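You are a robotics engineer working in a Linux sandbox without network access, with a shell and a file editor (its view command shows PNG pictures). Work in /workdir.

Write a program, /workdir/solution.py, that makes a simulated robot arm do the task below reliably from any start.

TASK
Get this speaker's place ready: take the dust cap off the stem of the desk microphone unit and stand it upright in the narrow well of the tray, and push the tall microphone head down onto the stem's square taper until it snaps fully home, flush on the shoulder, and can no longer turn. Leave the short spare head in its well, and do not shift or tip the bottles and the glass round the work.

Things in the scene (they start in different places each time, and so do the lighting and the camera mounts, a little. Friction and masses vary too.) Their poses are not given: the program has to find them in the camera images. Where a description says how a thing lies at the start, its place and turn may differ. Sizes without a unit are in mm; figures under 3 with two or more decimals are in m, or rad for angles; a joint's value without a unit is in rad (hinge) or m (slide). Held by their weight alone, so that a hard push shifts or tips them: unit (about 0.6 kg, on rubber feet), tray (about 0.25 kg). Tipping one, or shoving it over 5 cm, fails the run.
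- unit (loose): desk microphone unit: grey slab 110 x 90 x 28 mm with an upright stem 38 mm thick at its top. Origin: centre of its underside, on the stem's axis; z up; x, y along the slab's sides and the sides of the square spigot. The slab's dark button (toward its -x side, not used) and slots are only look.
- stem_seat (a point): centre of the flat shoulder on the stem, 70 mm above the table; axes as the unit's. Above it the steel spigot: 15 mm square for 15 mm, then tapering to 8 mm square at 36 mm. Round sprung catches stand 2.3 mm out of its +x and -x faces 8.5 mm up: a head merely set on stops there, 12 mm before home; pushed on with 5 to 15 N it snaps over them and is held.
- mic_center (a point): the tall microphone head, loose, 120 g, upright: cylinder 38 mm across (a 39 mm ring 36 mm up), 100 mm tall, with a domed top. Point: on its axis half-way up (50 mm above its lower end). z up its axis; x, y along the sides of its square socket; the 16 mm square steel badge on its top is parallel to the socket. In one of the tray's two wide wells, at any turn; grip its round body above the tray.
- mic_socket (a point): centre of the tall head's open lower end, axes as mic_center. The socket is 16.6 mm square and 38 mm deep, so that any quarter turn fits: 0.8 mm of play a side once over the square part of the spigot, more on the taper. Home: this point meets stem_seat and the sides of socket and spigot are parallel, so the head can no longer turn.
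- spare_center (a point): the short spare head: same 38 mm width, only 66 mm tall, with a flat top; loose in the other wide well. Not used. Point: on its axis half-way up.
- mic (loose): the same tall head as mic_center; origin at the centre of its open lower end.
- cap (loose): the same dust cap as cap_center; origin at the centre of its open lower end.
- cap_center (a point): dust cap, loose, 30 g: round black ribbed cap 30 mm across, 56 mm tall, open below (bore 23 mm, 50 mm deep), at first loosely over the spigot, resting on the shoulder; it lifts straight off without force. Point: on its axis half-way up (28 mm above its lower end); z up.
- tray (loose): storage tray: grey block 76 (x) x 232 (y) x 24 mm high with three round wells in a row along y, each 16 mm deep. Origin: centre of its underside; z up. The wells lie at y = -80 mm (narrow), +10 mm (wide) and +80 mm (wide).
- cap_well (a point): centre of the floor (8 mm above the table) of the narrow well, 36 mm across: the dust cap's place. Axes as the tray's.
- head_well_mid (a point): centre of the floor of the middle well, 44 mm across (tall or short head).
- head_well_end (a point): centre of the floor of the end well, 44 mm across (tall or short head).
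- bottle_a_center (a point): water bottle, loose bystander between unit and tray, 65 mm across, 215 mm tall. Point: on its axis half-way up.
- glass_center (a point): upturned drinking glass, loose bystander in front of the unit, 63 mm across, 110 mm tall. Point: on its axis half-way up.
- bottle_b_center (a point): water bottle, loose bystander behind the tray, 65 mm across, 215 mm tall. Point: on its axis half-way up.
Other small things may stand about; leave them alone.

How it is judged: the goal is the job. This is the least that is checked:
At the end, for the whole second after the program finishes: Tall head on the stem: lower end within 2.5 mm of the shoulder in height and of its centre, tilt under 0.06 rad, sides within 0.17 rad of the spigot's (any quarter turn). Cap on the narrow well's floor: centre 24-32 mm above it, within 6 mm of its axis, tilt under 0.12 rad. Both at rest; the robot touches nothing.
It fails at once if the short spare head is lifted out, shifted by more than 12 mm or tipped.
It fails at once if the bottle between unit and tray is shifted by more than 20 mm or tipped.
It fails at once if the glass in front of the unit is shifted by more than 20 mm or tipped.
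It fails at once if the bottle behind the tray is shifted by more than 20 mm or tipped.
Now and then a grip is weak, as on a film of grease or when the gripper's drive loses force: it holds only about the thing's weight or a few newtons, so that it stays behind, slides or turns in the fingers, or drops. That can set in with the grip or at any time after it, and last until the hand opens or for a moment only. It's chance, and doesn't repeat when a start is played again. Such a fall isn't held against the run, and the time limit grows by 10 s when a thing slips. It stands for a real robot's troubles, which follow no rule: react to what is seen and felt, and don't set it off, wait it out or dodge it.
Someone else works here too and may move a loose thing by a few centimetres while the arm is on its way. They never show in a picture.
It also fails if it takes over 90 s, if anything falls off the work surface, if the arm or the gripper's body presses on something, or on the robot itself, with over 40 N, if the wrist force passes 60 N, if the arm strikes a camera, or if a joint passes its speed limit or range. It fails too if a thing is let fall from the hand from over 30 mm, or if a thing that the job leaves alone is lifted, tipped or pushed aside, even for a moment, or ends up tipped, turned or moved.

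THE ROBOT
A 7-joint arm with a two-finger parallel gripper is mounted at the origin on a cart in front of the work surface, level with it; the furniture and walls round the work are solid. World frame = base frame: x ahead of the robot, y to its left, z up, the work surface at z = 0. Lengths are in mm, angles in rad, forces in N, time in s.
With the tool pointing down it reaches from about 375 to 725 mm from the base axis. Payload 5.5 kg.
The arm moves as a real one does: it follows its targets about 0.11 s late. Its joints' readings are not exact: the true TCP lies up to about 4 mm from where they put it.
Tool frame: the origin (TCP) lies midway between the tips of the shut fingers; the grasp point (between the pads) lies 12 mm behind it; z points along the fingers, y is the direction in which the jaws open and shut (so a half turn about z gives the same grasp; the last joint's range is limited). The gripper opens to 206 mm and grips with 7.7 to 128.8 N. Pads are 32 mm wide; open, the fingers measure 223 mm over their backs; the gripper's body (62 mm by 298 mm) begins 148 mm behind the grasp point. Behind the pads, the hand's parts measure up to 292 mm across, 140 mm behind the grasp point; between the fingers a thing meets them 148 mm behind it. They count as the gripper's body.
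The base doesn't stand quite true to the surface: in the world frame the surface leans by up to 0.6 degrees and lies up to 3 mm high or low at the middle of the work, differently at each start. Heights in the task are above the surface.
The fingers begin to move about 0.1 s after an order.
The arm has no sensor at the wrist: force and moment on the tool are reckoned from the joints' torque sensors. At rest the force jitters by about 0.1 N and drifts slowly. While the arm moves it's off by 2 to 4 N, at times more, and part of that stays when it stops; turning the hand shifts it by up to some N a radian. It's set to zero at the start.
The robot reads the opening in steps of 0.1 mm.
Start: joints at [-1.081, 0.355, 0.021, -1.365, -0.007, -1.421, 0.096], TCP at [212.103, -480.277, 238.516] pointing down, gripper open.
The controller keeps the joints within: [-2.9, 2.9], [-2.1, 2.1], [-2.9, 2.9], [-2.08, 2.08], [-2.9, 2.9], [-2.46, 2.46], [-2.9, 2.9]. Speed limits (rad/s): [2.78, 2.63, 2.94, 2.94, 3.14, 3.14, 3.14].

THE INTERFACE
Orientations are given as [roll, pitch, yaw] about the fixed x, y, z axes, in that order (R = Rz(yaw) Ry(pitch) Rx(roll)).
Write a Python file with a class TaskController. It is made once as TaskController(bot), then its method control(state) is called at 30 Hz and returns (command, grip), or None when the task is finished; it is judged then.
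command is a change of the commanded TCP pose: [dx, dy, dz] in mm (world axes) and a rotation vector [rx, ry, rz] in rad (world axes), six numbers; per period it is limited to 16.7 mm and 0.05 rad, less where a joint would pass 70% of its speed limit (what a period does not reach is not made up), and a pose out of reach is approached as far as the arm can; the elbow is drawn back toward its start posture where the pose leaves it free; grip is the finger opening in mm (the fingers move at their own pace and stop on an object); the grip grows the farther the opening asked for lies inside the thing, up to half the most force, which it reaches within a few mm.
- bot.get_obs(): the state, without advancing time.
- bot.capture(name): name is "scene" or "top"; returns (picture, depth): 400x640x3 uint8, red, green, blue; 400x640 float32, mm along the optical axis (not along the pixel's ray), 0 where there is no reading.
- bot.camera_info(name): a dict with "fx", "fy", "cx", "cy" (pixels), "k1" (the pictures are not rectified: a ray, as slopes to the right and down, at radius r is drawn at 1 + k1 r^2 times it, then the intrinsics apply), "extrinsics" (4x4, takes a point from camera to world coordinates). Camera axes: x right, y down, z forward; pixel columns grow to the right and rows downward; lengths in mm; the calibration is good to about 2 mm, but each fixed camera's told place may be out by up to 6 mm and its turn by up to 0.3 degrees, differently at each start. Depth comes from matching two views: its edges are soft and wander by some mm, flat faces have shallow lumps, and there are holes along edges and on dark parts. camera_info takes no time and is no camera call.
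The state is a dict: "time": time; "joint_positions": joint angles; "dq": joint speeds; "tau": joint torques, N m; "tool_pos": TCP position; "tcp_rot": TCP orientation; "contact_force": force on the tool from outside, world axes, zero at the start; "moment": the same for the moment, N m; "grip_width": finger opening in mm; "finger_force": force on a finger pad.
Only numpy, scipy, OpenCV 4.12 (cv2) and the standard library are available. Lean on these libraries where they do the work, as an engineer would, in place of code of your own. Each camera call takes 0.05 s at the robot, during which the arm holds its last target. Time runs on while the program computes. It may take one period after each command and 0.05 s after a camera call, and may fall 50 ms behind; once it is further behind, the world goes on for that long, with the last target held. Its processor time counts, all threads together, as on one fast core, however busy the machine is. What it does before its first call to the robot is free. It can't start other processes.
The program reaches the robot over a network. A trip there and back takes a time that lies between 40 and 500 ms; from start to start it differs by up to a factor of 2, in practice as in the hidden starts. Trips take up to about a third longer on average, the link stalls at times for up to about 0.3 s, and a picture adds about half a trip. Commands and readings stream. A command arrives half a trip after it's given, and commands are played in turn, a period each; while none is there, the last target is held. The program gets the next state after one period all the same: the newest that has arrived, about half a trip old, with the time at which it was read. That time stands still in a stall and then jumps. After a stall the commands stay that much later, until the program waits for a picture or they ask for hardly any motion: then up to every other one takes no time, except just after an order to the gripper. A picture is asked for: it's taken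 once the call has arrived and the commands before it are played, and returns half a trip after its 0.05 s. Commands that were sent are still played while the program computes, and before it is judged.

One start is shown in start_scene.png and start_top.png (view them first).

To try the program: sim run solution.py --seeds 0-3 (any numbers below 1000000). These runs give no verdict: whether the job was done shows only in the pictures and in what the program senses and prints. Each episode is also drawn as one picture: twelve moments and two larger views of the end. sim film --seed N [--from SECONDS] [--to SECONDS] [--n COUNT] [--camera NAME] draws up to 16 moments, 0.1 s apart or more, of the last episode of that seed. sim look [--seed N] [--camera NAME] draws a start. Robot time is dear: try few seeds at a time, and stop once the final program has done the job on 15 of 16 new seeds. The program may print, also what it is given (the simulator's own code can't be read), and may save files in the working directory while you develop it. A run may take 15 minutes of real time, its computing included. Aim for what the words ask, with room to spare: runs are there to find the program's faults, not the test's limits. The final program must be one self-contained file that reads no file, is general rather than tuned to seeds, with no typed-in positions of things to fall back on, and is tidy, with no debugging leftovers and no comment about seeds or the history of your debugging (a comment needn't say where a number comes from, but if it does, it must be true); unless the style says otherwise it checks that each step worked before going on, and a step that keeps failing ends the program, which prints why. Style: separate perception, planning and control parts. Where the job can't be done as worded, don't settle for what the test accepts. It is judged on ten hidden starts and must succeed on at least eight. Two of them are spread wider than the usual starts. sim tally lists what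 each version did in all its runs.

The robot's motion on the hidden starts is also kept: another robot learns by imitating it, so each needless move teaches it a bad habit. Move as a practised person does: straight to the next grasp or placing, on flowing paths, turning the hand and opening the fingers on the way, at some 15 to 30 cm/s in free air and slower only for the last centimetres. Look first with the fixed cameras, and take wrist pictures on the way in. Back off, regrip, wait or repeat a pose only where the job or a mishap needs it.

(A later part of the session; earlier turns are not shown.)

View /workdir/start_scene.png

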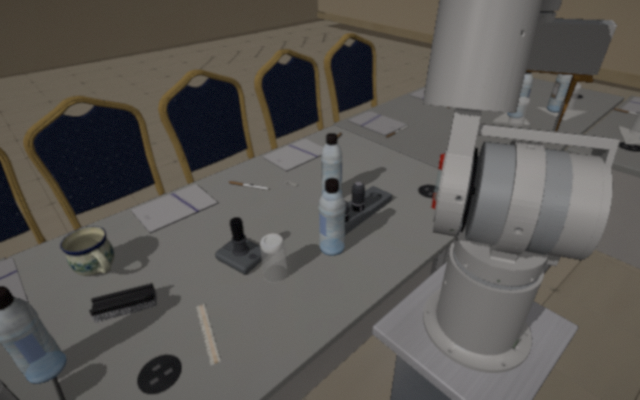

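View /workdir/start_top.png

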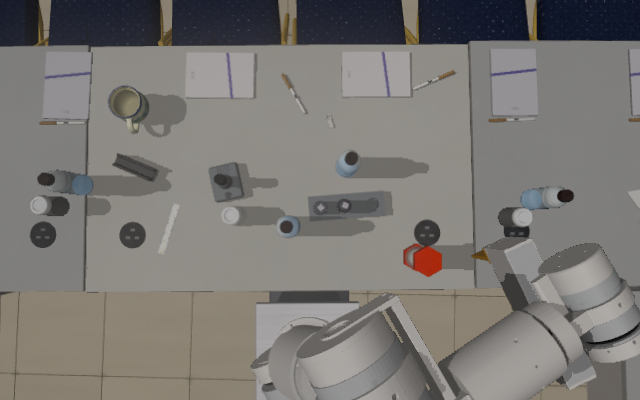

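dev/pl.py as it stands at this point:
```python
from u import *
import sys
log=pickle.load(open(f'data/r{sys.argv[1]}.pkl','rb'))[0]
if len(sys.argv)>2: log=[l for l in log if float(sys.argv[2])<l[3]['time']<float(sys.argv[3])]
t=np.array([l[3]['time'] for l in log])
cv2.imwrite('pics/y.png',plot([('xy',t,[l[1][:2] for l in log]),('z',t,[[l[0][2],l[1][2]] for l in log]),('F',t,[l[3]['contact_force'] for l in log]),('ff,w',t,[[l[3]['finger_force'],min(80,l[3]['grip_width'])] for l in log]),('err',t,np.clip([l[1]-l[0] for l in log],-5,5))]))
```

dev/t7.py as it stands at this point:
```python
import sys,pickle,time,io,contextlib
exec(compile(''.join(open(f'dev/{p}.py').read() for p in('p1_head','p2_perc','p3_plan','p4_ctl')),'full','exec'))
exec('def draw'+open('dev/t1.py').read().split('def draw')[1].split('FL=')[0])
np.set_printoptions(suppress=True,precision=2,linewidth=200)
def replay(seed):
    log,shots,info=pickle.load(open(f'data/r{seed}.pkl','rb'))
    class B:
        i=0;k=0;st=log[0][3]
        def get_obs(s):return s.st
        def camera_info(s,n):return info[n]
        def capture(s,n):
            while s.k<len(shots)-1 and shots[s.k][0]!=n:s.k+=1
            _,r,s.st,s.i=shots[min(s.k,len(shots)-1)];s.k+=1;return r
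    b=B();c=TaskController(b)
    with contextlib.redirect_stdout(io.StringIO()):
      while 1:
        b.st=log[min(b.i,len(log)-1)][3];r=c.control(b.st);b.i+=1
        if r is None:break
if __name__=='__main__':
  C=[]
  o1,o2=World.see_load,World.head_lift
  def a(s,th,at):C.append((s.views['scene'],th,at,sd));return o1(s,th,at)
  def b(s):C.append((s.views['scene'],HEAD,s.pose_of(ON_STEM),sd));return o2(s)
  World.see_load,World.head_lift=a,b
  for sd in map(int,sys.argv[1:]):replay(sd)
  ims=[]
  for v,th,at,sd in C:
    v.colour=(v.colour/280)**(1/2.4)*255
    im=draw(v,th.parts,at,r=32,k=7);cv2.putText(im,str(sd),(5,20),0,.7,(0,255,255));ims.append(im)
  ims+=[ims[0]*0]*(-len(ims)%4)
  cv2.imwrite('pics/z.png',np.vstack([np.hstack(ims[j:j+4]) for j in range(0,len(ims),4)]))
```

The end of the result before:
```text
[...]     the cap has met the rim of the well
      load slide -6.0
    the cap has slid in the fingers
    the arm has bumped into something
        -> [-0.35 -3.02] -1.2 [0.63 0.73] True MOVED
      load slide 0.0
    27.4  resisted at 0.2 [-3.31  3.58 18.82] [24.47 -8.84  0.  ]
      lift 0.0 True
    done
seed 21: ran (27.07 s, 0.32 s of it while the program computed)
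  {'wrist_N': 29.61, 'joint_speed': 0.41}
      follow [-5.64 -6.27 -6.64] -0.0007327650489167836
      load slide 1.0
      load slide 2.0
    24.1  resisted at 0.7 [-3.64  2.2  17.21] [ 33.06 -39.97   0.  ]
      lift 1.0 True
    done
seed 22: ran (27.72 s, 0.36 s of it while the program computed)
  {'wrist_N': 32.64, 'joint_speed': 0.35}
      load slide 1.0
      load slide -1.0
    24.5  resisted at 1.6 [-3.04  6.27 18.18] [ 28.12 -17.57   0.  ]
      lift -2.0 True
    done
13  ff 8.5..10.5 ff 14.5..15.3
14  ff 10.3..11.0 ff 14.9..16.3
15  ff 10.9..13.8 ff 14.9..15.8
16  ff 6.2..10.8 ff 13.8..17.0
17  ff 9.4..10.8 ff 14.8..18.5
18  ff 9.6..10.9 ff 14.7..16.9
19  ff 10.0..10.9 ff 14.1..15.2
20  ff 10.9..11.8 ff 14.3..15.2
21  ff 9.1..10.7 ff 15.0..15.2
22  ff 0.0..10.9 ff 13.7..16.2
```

```bash
cd /workdir; awk '/^seed (14|16|17|20): ran/{p=1} p{print} /drawn/{p=0}' log2.txt | grep -v "hand top"; python3 dev/pl.py 20 8 22; cp pics/y.png pics/y1.png;  python3 dev/pl.py 17 10 24
```

View /workdir/pics/y1.png

View /workdir/pics/y.png

```text
seed 14: ran (24.9 s, 0.28 s of it while the program computed)
  peaks (forces smoothed over 0.04 s; joint_speed as a share of its limit): {'wrist_N': 34.5, 'joint_speed': 0.2}
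  printed:
      badge [-1.6 10.1  8. ] 42.0
      yaw -0.24 cost 0.67 [ 455.71 -251.38   96.  ]
    3.0 look [3.2 2.  0.3]
      hand scene [2.8 7.  4.4] [ 0.6 -1.4  0.8] [0.9 1.  0.8]
      track tray ['scene', 'top'] 0.87 0.117 [-4.  0.]
        -> [ 0.62 -0.06] -0.0 [0.63 0.79] True 
      track unit ['scene', 'top'] 0.74 0.201 [-4.  4.]
      sight cap unit 0.33
    5.0 gripped 29.639 8.252836019682945 [1.03 0.49 1.11] [-1.16  0.33 -0.26]
      yaw 0.02 cost 0.32 [484.54 183.    33.74]
    8.5 look [-0.2  3.4 -1.1]
      hand scene [1.5 7.8 4.5] [ 0.  -3.1  2.1] [0.9 0.8 0.7]
      track tray ['scene', 'top'] 0.70 0.140 [-4.  4.]
      track unit ['scene', 'top'] 0.82 0.220 [0. 4.]
        -> [-0.27  0.16] -0.1 [0.82 0.67] True 
      load slide 0.0
      load [ 1.54 -0.32  0.24  0.   -0.    0.  ]
      yaw 0.15 cost 4.97 [466.66 271.27  62.  ]
    12.8 look [-0.4  1.8 -0.5]
      track tray ['scene'] 0.70 0.106 [-4.  0.]
      sight cap tray 1.00
      yaw 0.15 cost 4.93 [466.66 271.27  62.  ]
      sight head tray 1.00
    14.5 gripped 37.664 10.890796557068825 [ 1.67  1.68 11.67] [-0.72 -0.93  0.15]
    18.2 look [-0.8 -2.   0.3]
      hand scene [3.  7.1 5.5] [ 0.7 -3.8  2.3] [0.8 0.8 0.8]
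      track tray ['scene', 'top'] 0.88 0.128 [0. 0.]
        -> [-2.92 -0.47] 0.4 [0.64 0.8 ] True MOVED
      track unit ['scene', 'top'] 0.63 0.148 [0. 8.]
        -> [1.38 0.14] -3.6 [1.36 1.41] False MOVED
      ring 0.31 1.0
      load slide 1.0
      load [ 1.82 -0.49  0.11  0.   -0.    0.  ]
    21.9  resisted at 1.3 [-2.19  4.52 20.43] [  9.27 -18.23   0.  ]
      ring 0.24 -2.0
      lift -2.0 True
    done
seed 14 drawn, picture: /workdir/pics/film_32_14.png
seed 16: ran (33.72 s, 0.42 s of it while the program computed)
  peaks (forces smoothed over 0.04 s; joint_speed as a share of its limit): {'wrist_N': 29.39, 'joint_speed': 0.32}
  printed:
      badge [-0.5 10.2  8. ] 28.9
      yaw 0.02 cost 0.73 [ 572.6  -181.26   96.  ]
    3.9 look [ 0.1  2.2 -1.4]
      hand scene [-0.7 -3.1  4.4] [-1.2 -0.8  0.5] [0.9 0.9 0.8]
      track tray ['scene', 'top'] 0.83 0.095 [0. 0.]
        -> [-0.04  0.16] -0.0 [0.58 0.75] True 
      track unit ['scene', 'top'] 0.29 0.013 [-4.  0.]
    the unit is hidden from here
      track tray ['top'] 0.82 0.147 [0. 4.]
        -> [-0.02 -0.11] -0.0 [0.58 0.75] True 
      track unit ['top'] 0.85 0.252 [0. 0.]
        -> [ 0.09 -0.06] -0.4 [0.77 0.68] True 
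    10.2 look [ 0.9  2.3 -1.3]
      hand scene [-0.5 -2.5  4.6] [-0.7 -1.3  1.6] [0.7 0.7 0.6]
      track tray ['scene', 'top'] 0.81 0.121 [0. 0.]
        -> [ 0.02 -0.01] 0.0 [0.58 0.75] True 
      track unit ['scene', 'top'] 0.29 0.008 [-4.  0.]
      sight cap unit 0.83
    12.5 gripped 29.639 6.15855485200882 [0.72 0.28 7.43] [-1.46 -0.02 -0.39]
      yaw 0.28 cost 0.29 [571.73  68.8   33.61]
    15.7 look [-1.4  0.6 -2. ]
      hand scene [-0.2 -2.2  4.4] [-1.1 -2.5  2.2] [0.8 0.7 0.7]
      track tray ['scene', 'top'] 0.68 0.148 [-4.  4.]
      track unit ['scene', 'top'] 0.85 0.233 [0. 0.]
        -> [-0.16 -0.19] -0.3 [0.78 0.72] True 
      load slide 5.0
      load [ 0.3  -1.08 -0.04 -0.    0.   -0.  ]
      yaw 1.07 cost 2.59 [545.97 155.2   62.  ]
    20.7 look [-0.2  1.8 -0.7]
      track tray ['scene'] 0.63 0.080 [-4.  4.]
      sight cap tray 0.58
      sight head tray 0.50
    22.5 gripped 37.771 6.867154520004988 [-2.   -0.07  2.03] [-1.73 -1.12 -0.39]
    25.8 look [-1.  -1.  -1.6]
      hand scene [-1.1 -2.2  4.9] [-0.7 -1.6  2.5] [0.9 0.7 0.7]
      track tray ['scene', 'top'] 0.83 0.101 [0. 0.]
        -> [-0.2  -0.16] -0.1 [0.59 0.78] True 
      track unit ['scene', 'top'] 0.29 0.035 [-8.  0.]
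        -> [-0.28 -2.85] -3.9 [1.58 1.55] False MOVED
      ring 0.73 1.0
      load slide 1.0
      load [ 1.37  0.04  0.26 -0.    0.   -0.  ]
    30.5  resisted at -0.4 [-4.6   2.07 17.91] [27.76 -9.05  0.  ]
      ring 0.56 -1.0
      lift -1.0 True
    done
seed 16 drawn, picture: /workdir/pics/film_34_16.png
seed 17: ran (28.91 s, 0.14 s of it while the program computed)
  peaks (forces smoothed over 0.04 s; joint_speed as a share of its limit): {'wrist_N': 29.35, 'joint_speed': 0.36}
  printed:
      badge [ 0.8 10.4  8. ] 9.8
      yaw -0.37 cost 1.04 [543.07 208.46  96.  ]
    4.7 look [-1.5  1.8 -2.1]
      hand scene [-2.8  4.6 -1.8] [0.2 0.  1.6] [1.  0.8 0.7]
      track tray ['scene', 'top'] 0.83 0.154 [0. 4.]
        -> [-0.01 -0.04] -0.1 [0.54 0.75] True 
      track unit ['scene', 'top'] 0.61 0.155 [0. 0.]
      sight cap unit 1.00
    6.7 gripped 29.639 6.273993328213692 [-0.07  1.96 -0.62] [-0.15 -0.53  0.3 ]
      yaw -0.37 cost 0.62 [ 489.07 -321.36   34.3 ]
    10.5 look [-1.2 -0.7 -0.6]
      hand scene [-2.4  2.7 -1.4] [ 0.2 -0.1  2.3] [0.9 0.9 0.8]
      track tray ['scene', 'top'] 0.65 0.104 [0. 8.]
        -> [-0.67  1.15] -0.5 [0.67 0.92] False 
      track unit ['scene', 'top'] 0.89 0.297 [0. 0.]
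        -> [-0.77 -0.1 ] 0.2 [0.85 0.66] True 
      load slide -2.0
      load [ 1.34 -0.84  0.19  0.    0.    0.  ]
      yaw -0.89 cost 1.42 [ 482.06 -231.21   62.  ]
    15.0 look [-0.4  1.6 -2. ]
      track tray ['scene'] 0.57 0.109 [-4.  8.]
        -> [-0.24  1.29] -0.3 [1.14 1.25] None 
      sight cap tray 0.83
      sight head tray 1.00
    16.8 gripped 37.771 9.636636525392532 [0.9  0.02 8.24] [ 0.04 -0.28 -0.31]
    the arm has bumped into something
    21.3 look [-0.9  2.2 -1.6]
      hand scene [-3.3  4.6 -1.2] [-0.1  0.7  2.7] [0.8 0.7 0.6]
      track tray ['scene', 'top'] 0.83 0.175 [0. 4.]
        -> [-0.16 -0.64] -0.0 [0.55 0.76] True 
      track unit ['scene', 'top'] 0.86 0.243 [0. 0.]
      ring 0.92 0.0
      load slide 0.0
      load [ 0.84  0.64  0.22 -0.   -0.01 -0.  ]
    25.9  resisted at 0.4 [-3.74 -1.24 17.95] [ -1.88 -10.47   0.  ]
      ring 0.92 -1.0
      lift -1.0 True
    done
seed 17 drawn, picture: /workdir/pics/film_35_17.png
seed 20: ran (30.48 s, 0.37 s of it while the program computed)
  peaks (forces smoothed over 0.04 s; joint_speed as a share of its limit): {'wrist_N': 33.79, 'joint_speed': 0.37}
  printed:
      badge [-0.7  9.8  8. ] -36.5
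      yaw -0.76 cost 1.63 [ 442.53 -203.55   96.  ]
    3.3 look [3.  1.9 0.5]
      hand scene [ 1.1 -4.1 10.2] [ 2.1 -0.8  3.1] [0.9 1.  0.8]
      track tray ['scene', 'top'] 0.81 0.123 [0. 0.]
        -> [-0.17 -0.13] -0.1 [0.63 0.69] True 
      track unit ['scene', 'top'] 0.67 0.176 [-8.  4.]
        -> [-1.71 -0.86] -0.5 [1.23 1.26] False 
      sight cap unit 0.92
    5.6 gripped 29.746 7.4477214680086945 [-0.5   0.67 -0.1 ] [-1.69  0.58 -0.61]
      yaw 1.20 cost 1.26 [584.37  24.67  33.39]
    9.2 look [-0.4  1.4 -1.1]
      hand scene [-0.  -3.6  9.4] [ 0.1 -0.4  2.8] [0.9 0.8 0.7]
      track tray ['scene', 'top'] 0.60 0.101 [-4.  4.]
      track unit ['scene', 'top'] 0.82 0.166 [-4.  4.]
        -> [-0.06 -0.  ] -0.4 [0.78 0.67] True 
      load slide 0.0
      load [-1.17 -2.2   0.1   0.   -0.   -0.  ]
    10.9  resisted at 15.6 [-2.45  3.7  11.09] [ 37.5  -55.59   0.  ]
    the cap has met the rim of the well
    12.1 look [-1.1  0.1 -2.5]
      hand scene [ 0.3 -3.8  9.2] [-1.5 -1.   2.4] [0.8 0.7 0.6]
      track tray ['scene', 'top'] 0.58 0.074 [-4.  0.]
      track unit ['scene', 'top'] 0.83 0.219 [0. 4.]
        -> [-0.01  0.06] -0.6 [0.79 0.68] True 
      load slide -6.0
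      load [-0.66 -0.77  0.11 -0.   -0.   -0.  ]
    the cap has slid in the fingers
      yaw -0.11 cost 5.27 [549.31 107.4   62.  ]
    the arm has bumped into something
    18.2 look [ 0.4 -2.1 -0.9]
      track tray ['scene'] 0.58 0.086 [-4.  0.]
      sight cap tray 0.33
      yaw -0.11 cost 4.88 [549.31 107.4   62.  ]
      sight head tray 0.50
    20.2 gripped 37.557 9.23009879887104 [ 0.03  0.44 10.64] [-0.8  -0.38 -1.69]
    23.1 look [ 0.6  0.2 -0.7]
      hand scene [ 0.1 -4.6 10.3] [-1.  -0.2  3.6] [0.8 0.8 0.7]
      track tray ['scene', 'top'] 0.79 0.091 [ 0. -4.]
        -> [-0.35 -3.02] -1.2 [0.63 0.73] True MOVED
      track unit ['scene', 'top'] 0.68 0.136 [-4.  4.]
      sight cap tray 0.92
      ring 0.27 0.0
      load slide 0.0
      load [-0.92 -2.53  0.28  0.   -0.    0.  ]
    27.4  resisted at 0.2 [-3.31  3.58 18.82] [24.47 -8.84  0.  ]
      ring 0.62 0.0
      lift 0.0 True
    done
seed 20 drawn, picture: /workdir/pics/film_38_20.png
```

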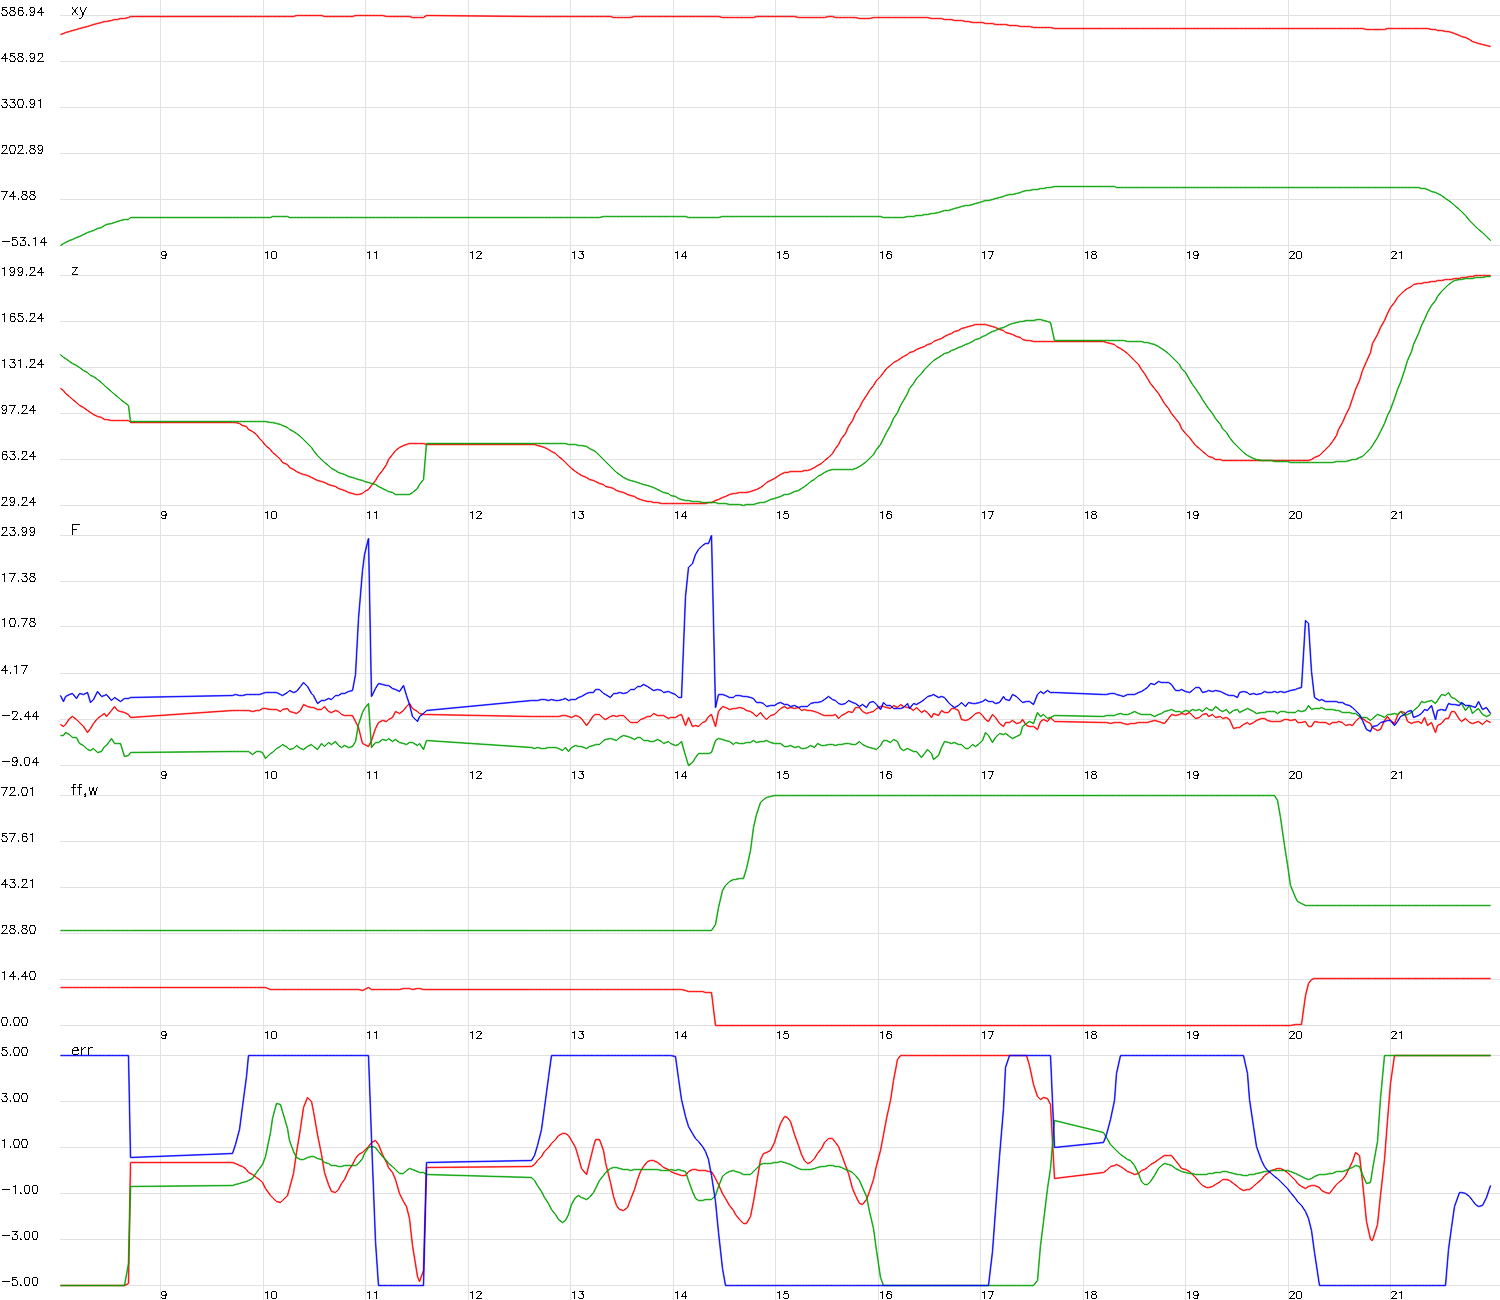

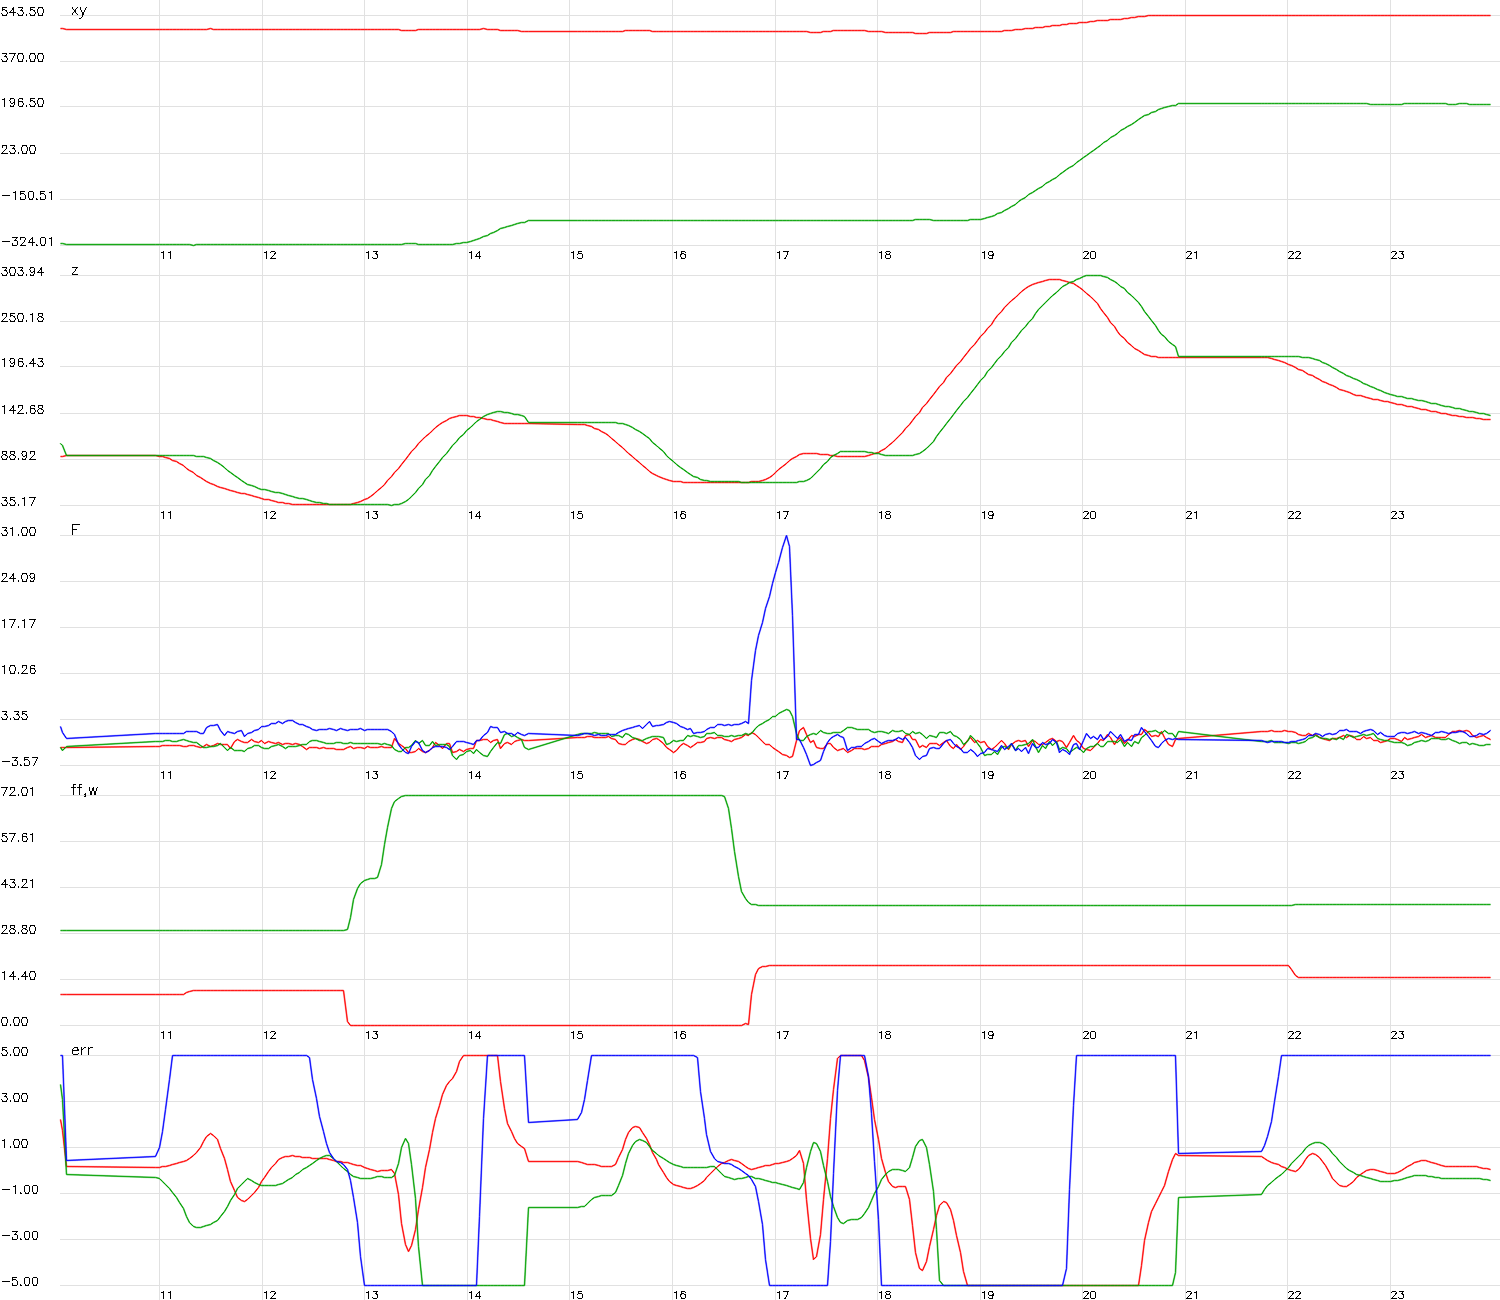

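```bash
cd /workdir; cat > dev/t8.py <<'E'
exec(open('dev/t7.py').read().split("if __name__")[0])
D=[]
for sd in range(1,23):
    log,shots,info=pickle.load(open(f'data/r{sd}.pkl','rb'))
    class B:
        def camera_info(s,n):return info[n]
        def capture(s,n):return next(x[1] for x in shots if x[0]==n)
    w=World(B())
    with contextlib.redirect_stdout(io.StringIO()):w.first_look()
    D.append((w,w.views['scene'],w.views['top']))
ims=[]
for k in(0,2,13,15,19,1,3,7):
    w,sc,top=D[k];v=View(sc.camera,np.zeros((400,640,3),'u1'),sc.depth);v.colour=(sc.colour/280)**(1/2.2)*230
    ims.append(draw(v,w.model(UNIT),w.slabs['unit'],r=32,k=7))
cv2.imwrite('pics/z.png',np.vstack([np.hstack(ims[j:j+4]) for j in(0,4)]))
for sh,z0,r,b,faces in((0,2,6,2.5,1),(0,2,6,2.5,0),(0,5,6,2.5,1),(0,2,10,2.5,1),(0,2,10,5,1),(0,5,10,5,1),(1,3,8,4,1),(2,3,6,3,1),(0,3,14,6,1),(0,7,8,7,1),(0,0,8,7,1)):
    slab=rounded(block(55-sh,45-sh,z0,28),r,b)
    if not faces:slab=Part(slab.corners)
    parts=[slab,UNIT.parts[1]]+placed(CAP.parts,ON_STEM.local);E=[]
    for w,sc,top in D:
        u=w.slabs['unit'];u=changed(u,fit_model(top,parts,u,doubt(3,yaw=.05))[0]);E.append(fit_model(sc,parts,u,doubt(5,yaw=.05))[0][[0,1,5]]*[1,1,57.3])
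    E=np.array(E);print(sh,z0,r,b,faces,E.mean(0),np.sqrt((E**2).mean(0)),abs(E).max(0))
E
OPENBLAS_NUM_THREADS=1 python3 dev/t8.py
cat > dev/t9.py <<'E'
exec(open('dev/t7.py').read().split("if __name__")[0])
o1,o2=World.see_load,World.head_lift;R={}
def a(s,th,at):
    r=o1(s,th,at)
    if th is HEAD and r is not None:
        u=s.slabs['unit'];c=fit_model(s.views['scene'],UNIT.parts,u,doubt(3,yaw=.03))[0]
        d=(u-s.cameras['scene'].pose)[:2,3];d/=np.linalg.norm(d);n=np.array([-d[1],d[0]]);R[sd]=[n,u,(r-at)[:2,3]@n,c[:2]@n]
    return r
def b(s):
    if sd in R:
        n,u,l,c0=R[sd];c=fit_model(s.views['scene'],UNIT.parts,u,doubt(3,yaw=.03))[0]
        print(sd,'load %.1f unit-before %.1f  rel %.1f  unit shift %.1f'%(l,c0,l-c0,c[:2]@n-c0),file=sys.stderr)
    return o2(s)
World.see_load,World.head_lift=a,b
for sd in range(5,23):replay(sd)
E
python3 dev/t9.py
```

View /workdir/pics/z.png

```text
0 2 6 2.5 1 [ 0.22 -0.58 -0.15] [0.71 1.36 0.7 ] [1.95 3.67 1.44]
0 2 6 2.5 0 [ 0.27 -0.65 -0.  ] [0.66 1.45 0.54] [1.5  3.36 1.19]
0 5 6 2.5 1 [ 0.   -0.32 -0.01] [0.81 1.39 0.53] [1.83 3.77 1.06]
0 2 10 2.5 1 [ 0.24 -0.5  -0.1 ] [0.7  1.37 0.76] [1.92 3.72 1.44]
0 2 10 5 1 [ 0.58 -0.77 -0.12] [0.79 1.38 0.5 ] [1.87 3.76 1.26]
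0 5 10 5 1 [ 0.49 -0.65 -0.03] [0.79 1.4  0.41] [1.87 3.91 0.78]
1 3 8 4 1 [ 0.33 -0.31 -0.22] [0.87 1.26 0.64] [1.94 3.35 1.28]
2 3 6 3 1 [-0.49 -0.34 -0.13] [1.84 1.91 0.7 ] [3.14 4.81 1.16]
0 3 14 6 1 [ 0.79 -0.77 -0.11] [0.94 1.37 0.52] [1.97 3.76 1.28]
0 7 8 7 1 [ 0.76 -0.88 -0.21] [0.99 1.46 0.53] [2.08 3.96 1.23]
0 0 8 7 1 [ 0.93 -1.18 -0.32] [1.06 1.56 0.54] [1.72 3.52 1.13]
5 load -0.2 unit-before 0.9  rel -1.1  unit shift -0.0
6 load 2.0 unit-before -0.1  rel 2.1  unit shift 0.8
8 load 2.3 unit-before 0.0  rel 2.3  unit shift 0.9
9 load -0.6 unit-before 0.1  rel -0.7  unit shift -0.4
10 load 0.0 unit-before 0.2  rel -0.1  unit shift 0.3
11 load 0.9 unit-before -0.0  rel 1.0  unit shift 0.5
12 load 0.8 unit-before -2.0  rel 2.8  unit shift -0.3
13 load 0.4 unit-before 0.2  rel 0.2  unit shift 0.5
14 load 1.2 unit-before -0.0  rel 1.2  unit shift -0.1
15 load 1.5 unit-before 0.0  rel 1.5  unit shift 0.3
16 load 1.0 unit-before 0.2  rel 0.8  unit shift -0.7
17 load 1.0 unit-before -0.8  rel 1.8  unit shift -0.1
18 load 1.1 unit-before -1.7  rel 2.9  unit shift -0.5
19 load 0.8 unit-before -3.2  rel 4.0  unit shift 1.9
20 load -2.3 unit-before -0.4  rel -1.8  unit shift -0.9
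21 load 1.0 unit-before -0.7  rel 1.7  unit shift 1.3
22 load 0.3 unit-before 0.9  rel -0.6  unit shift 0.0
```

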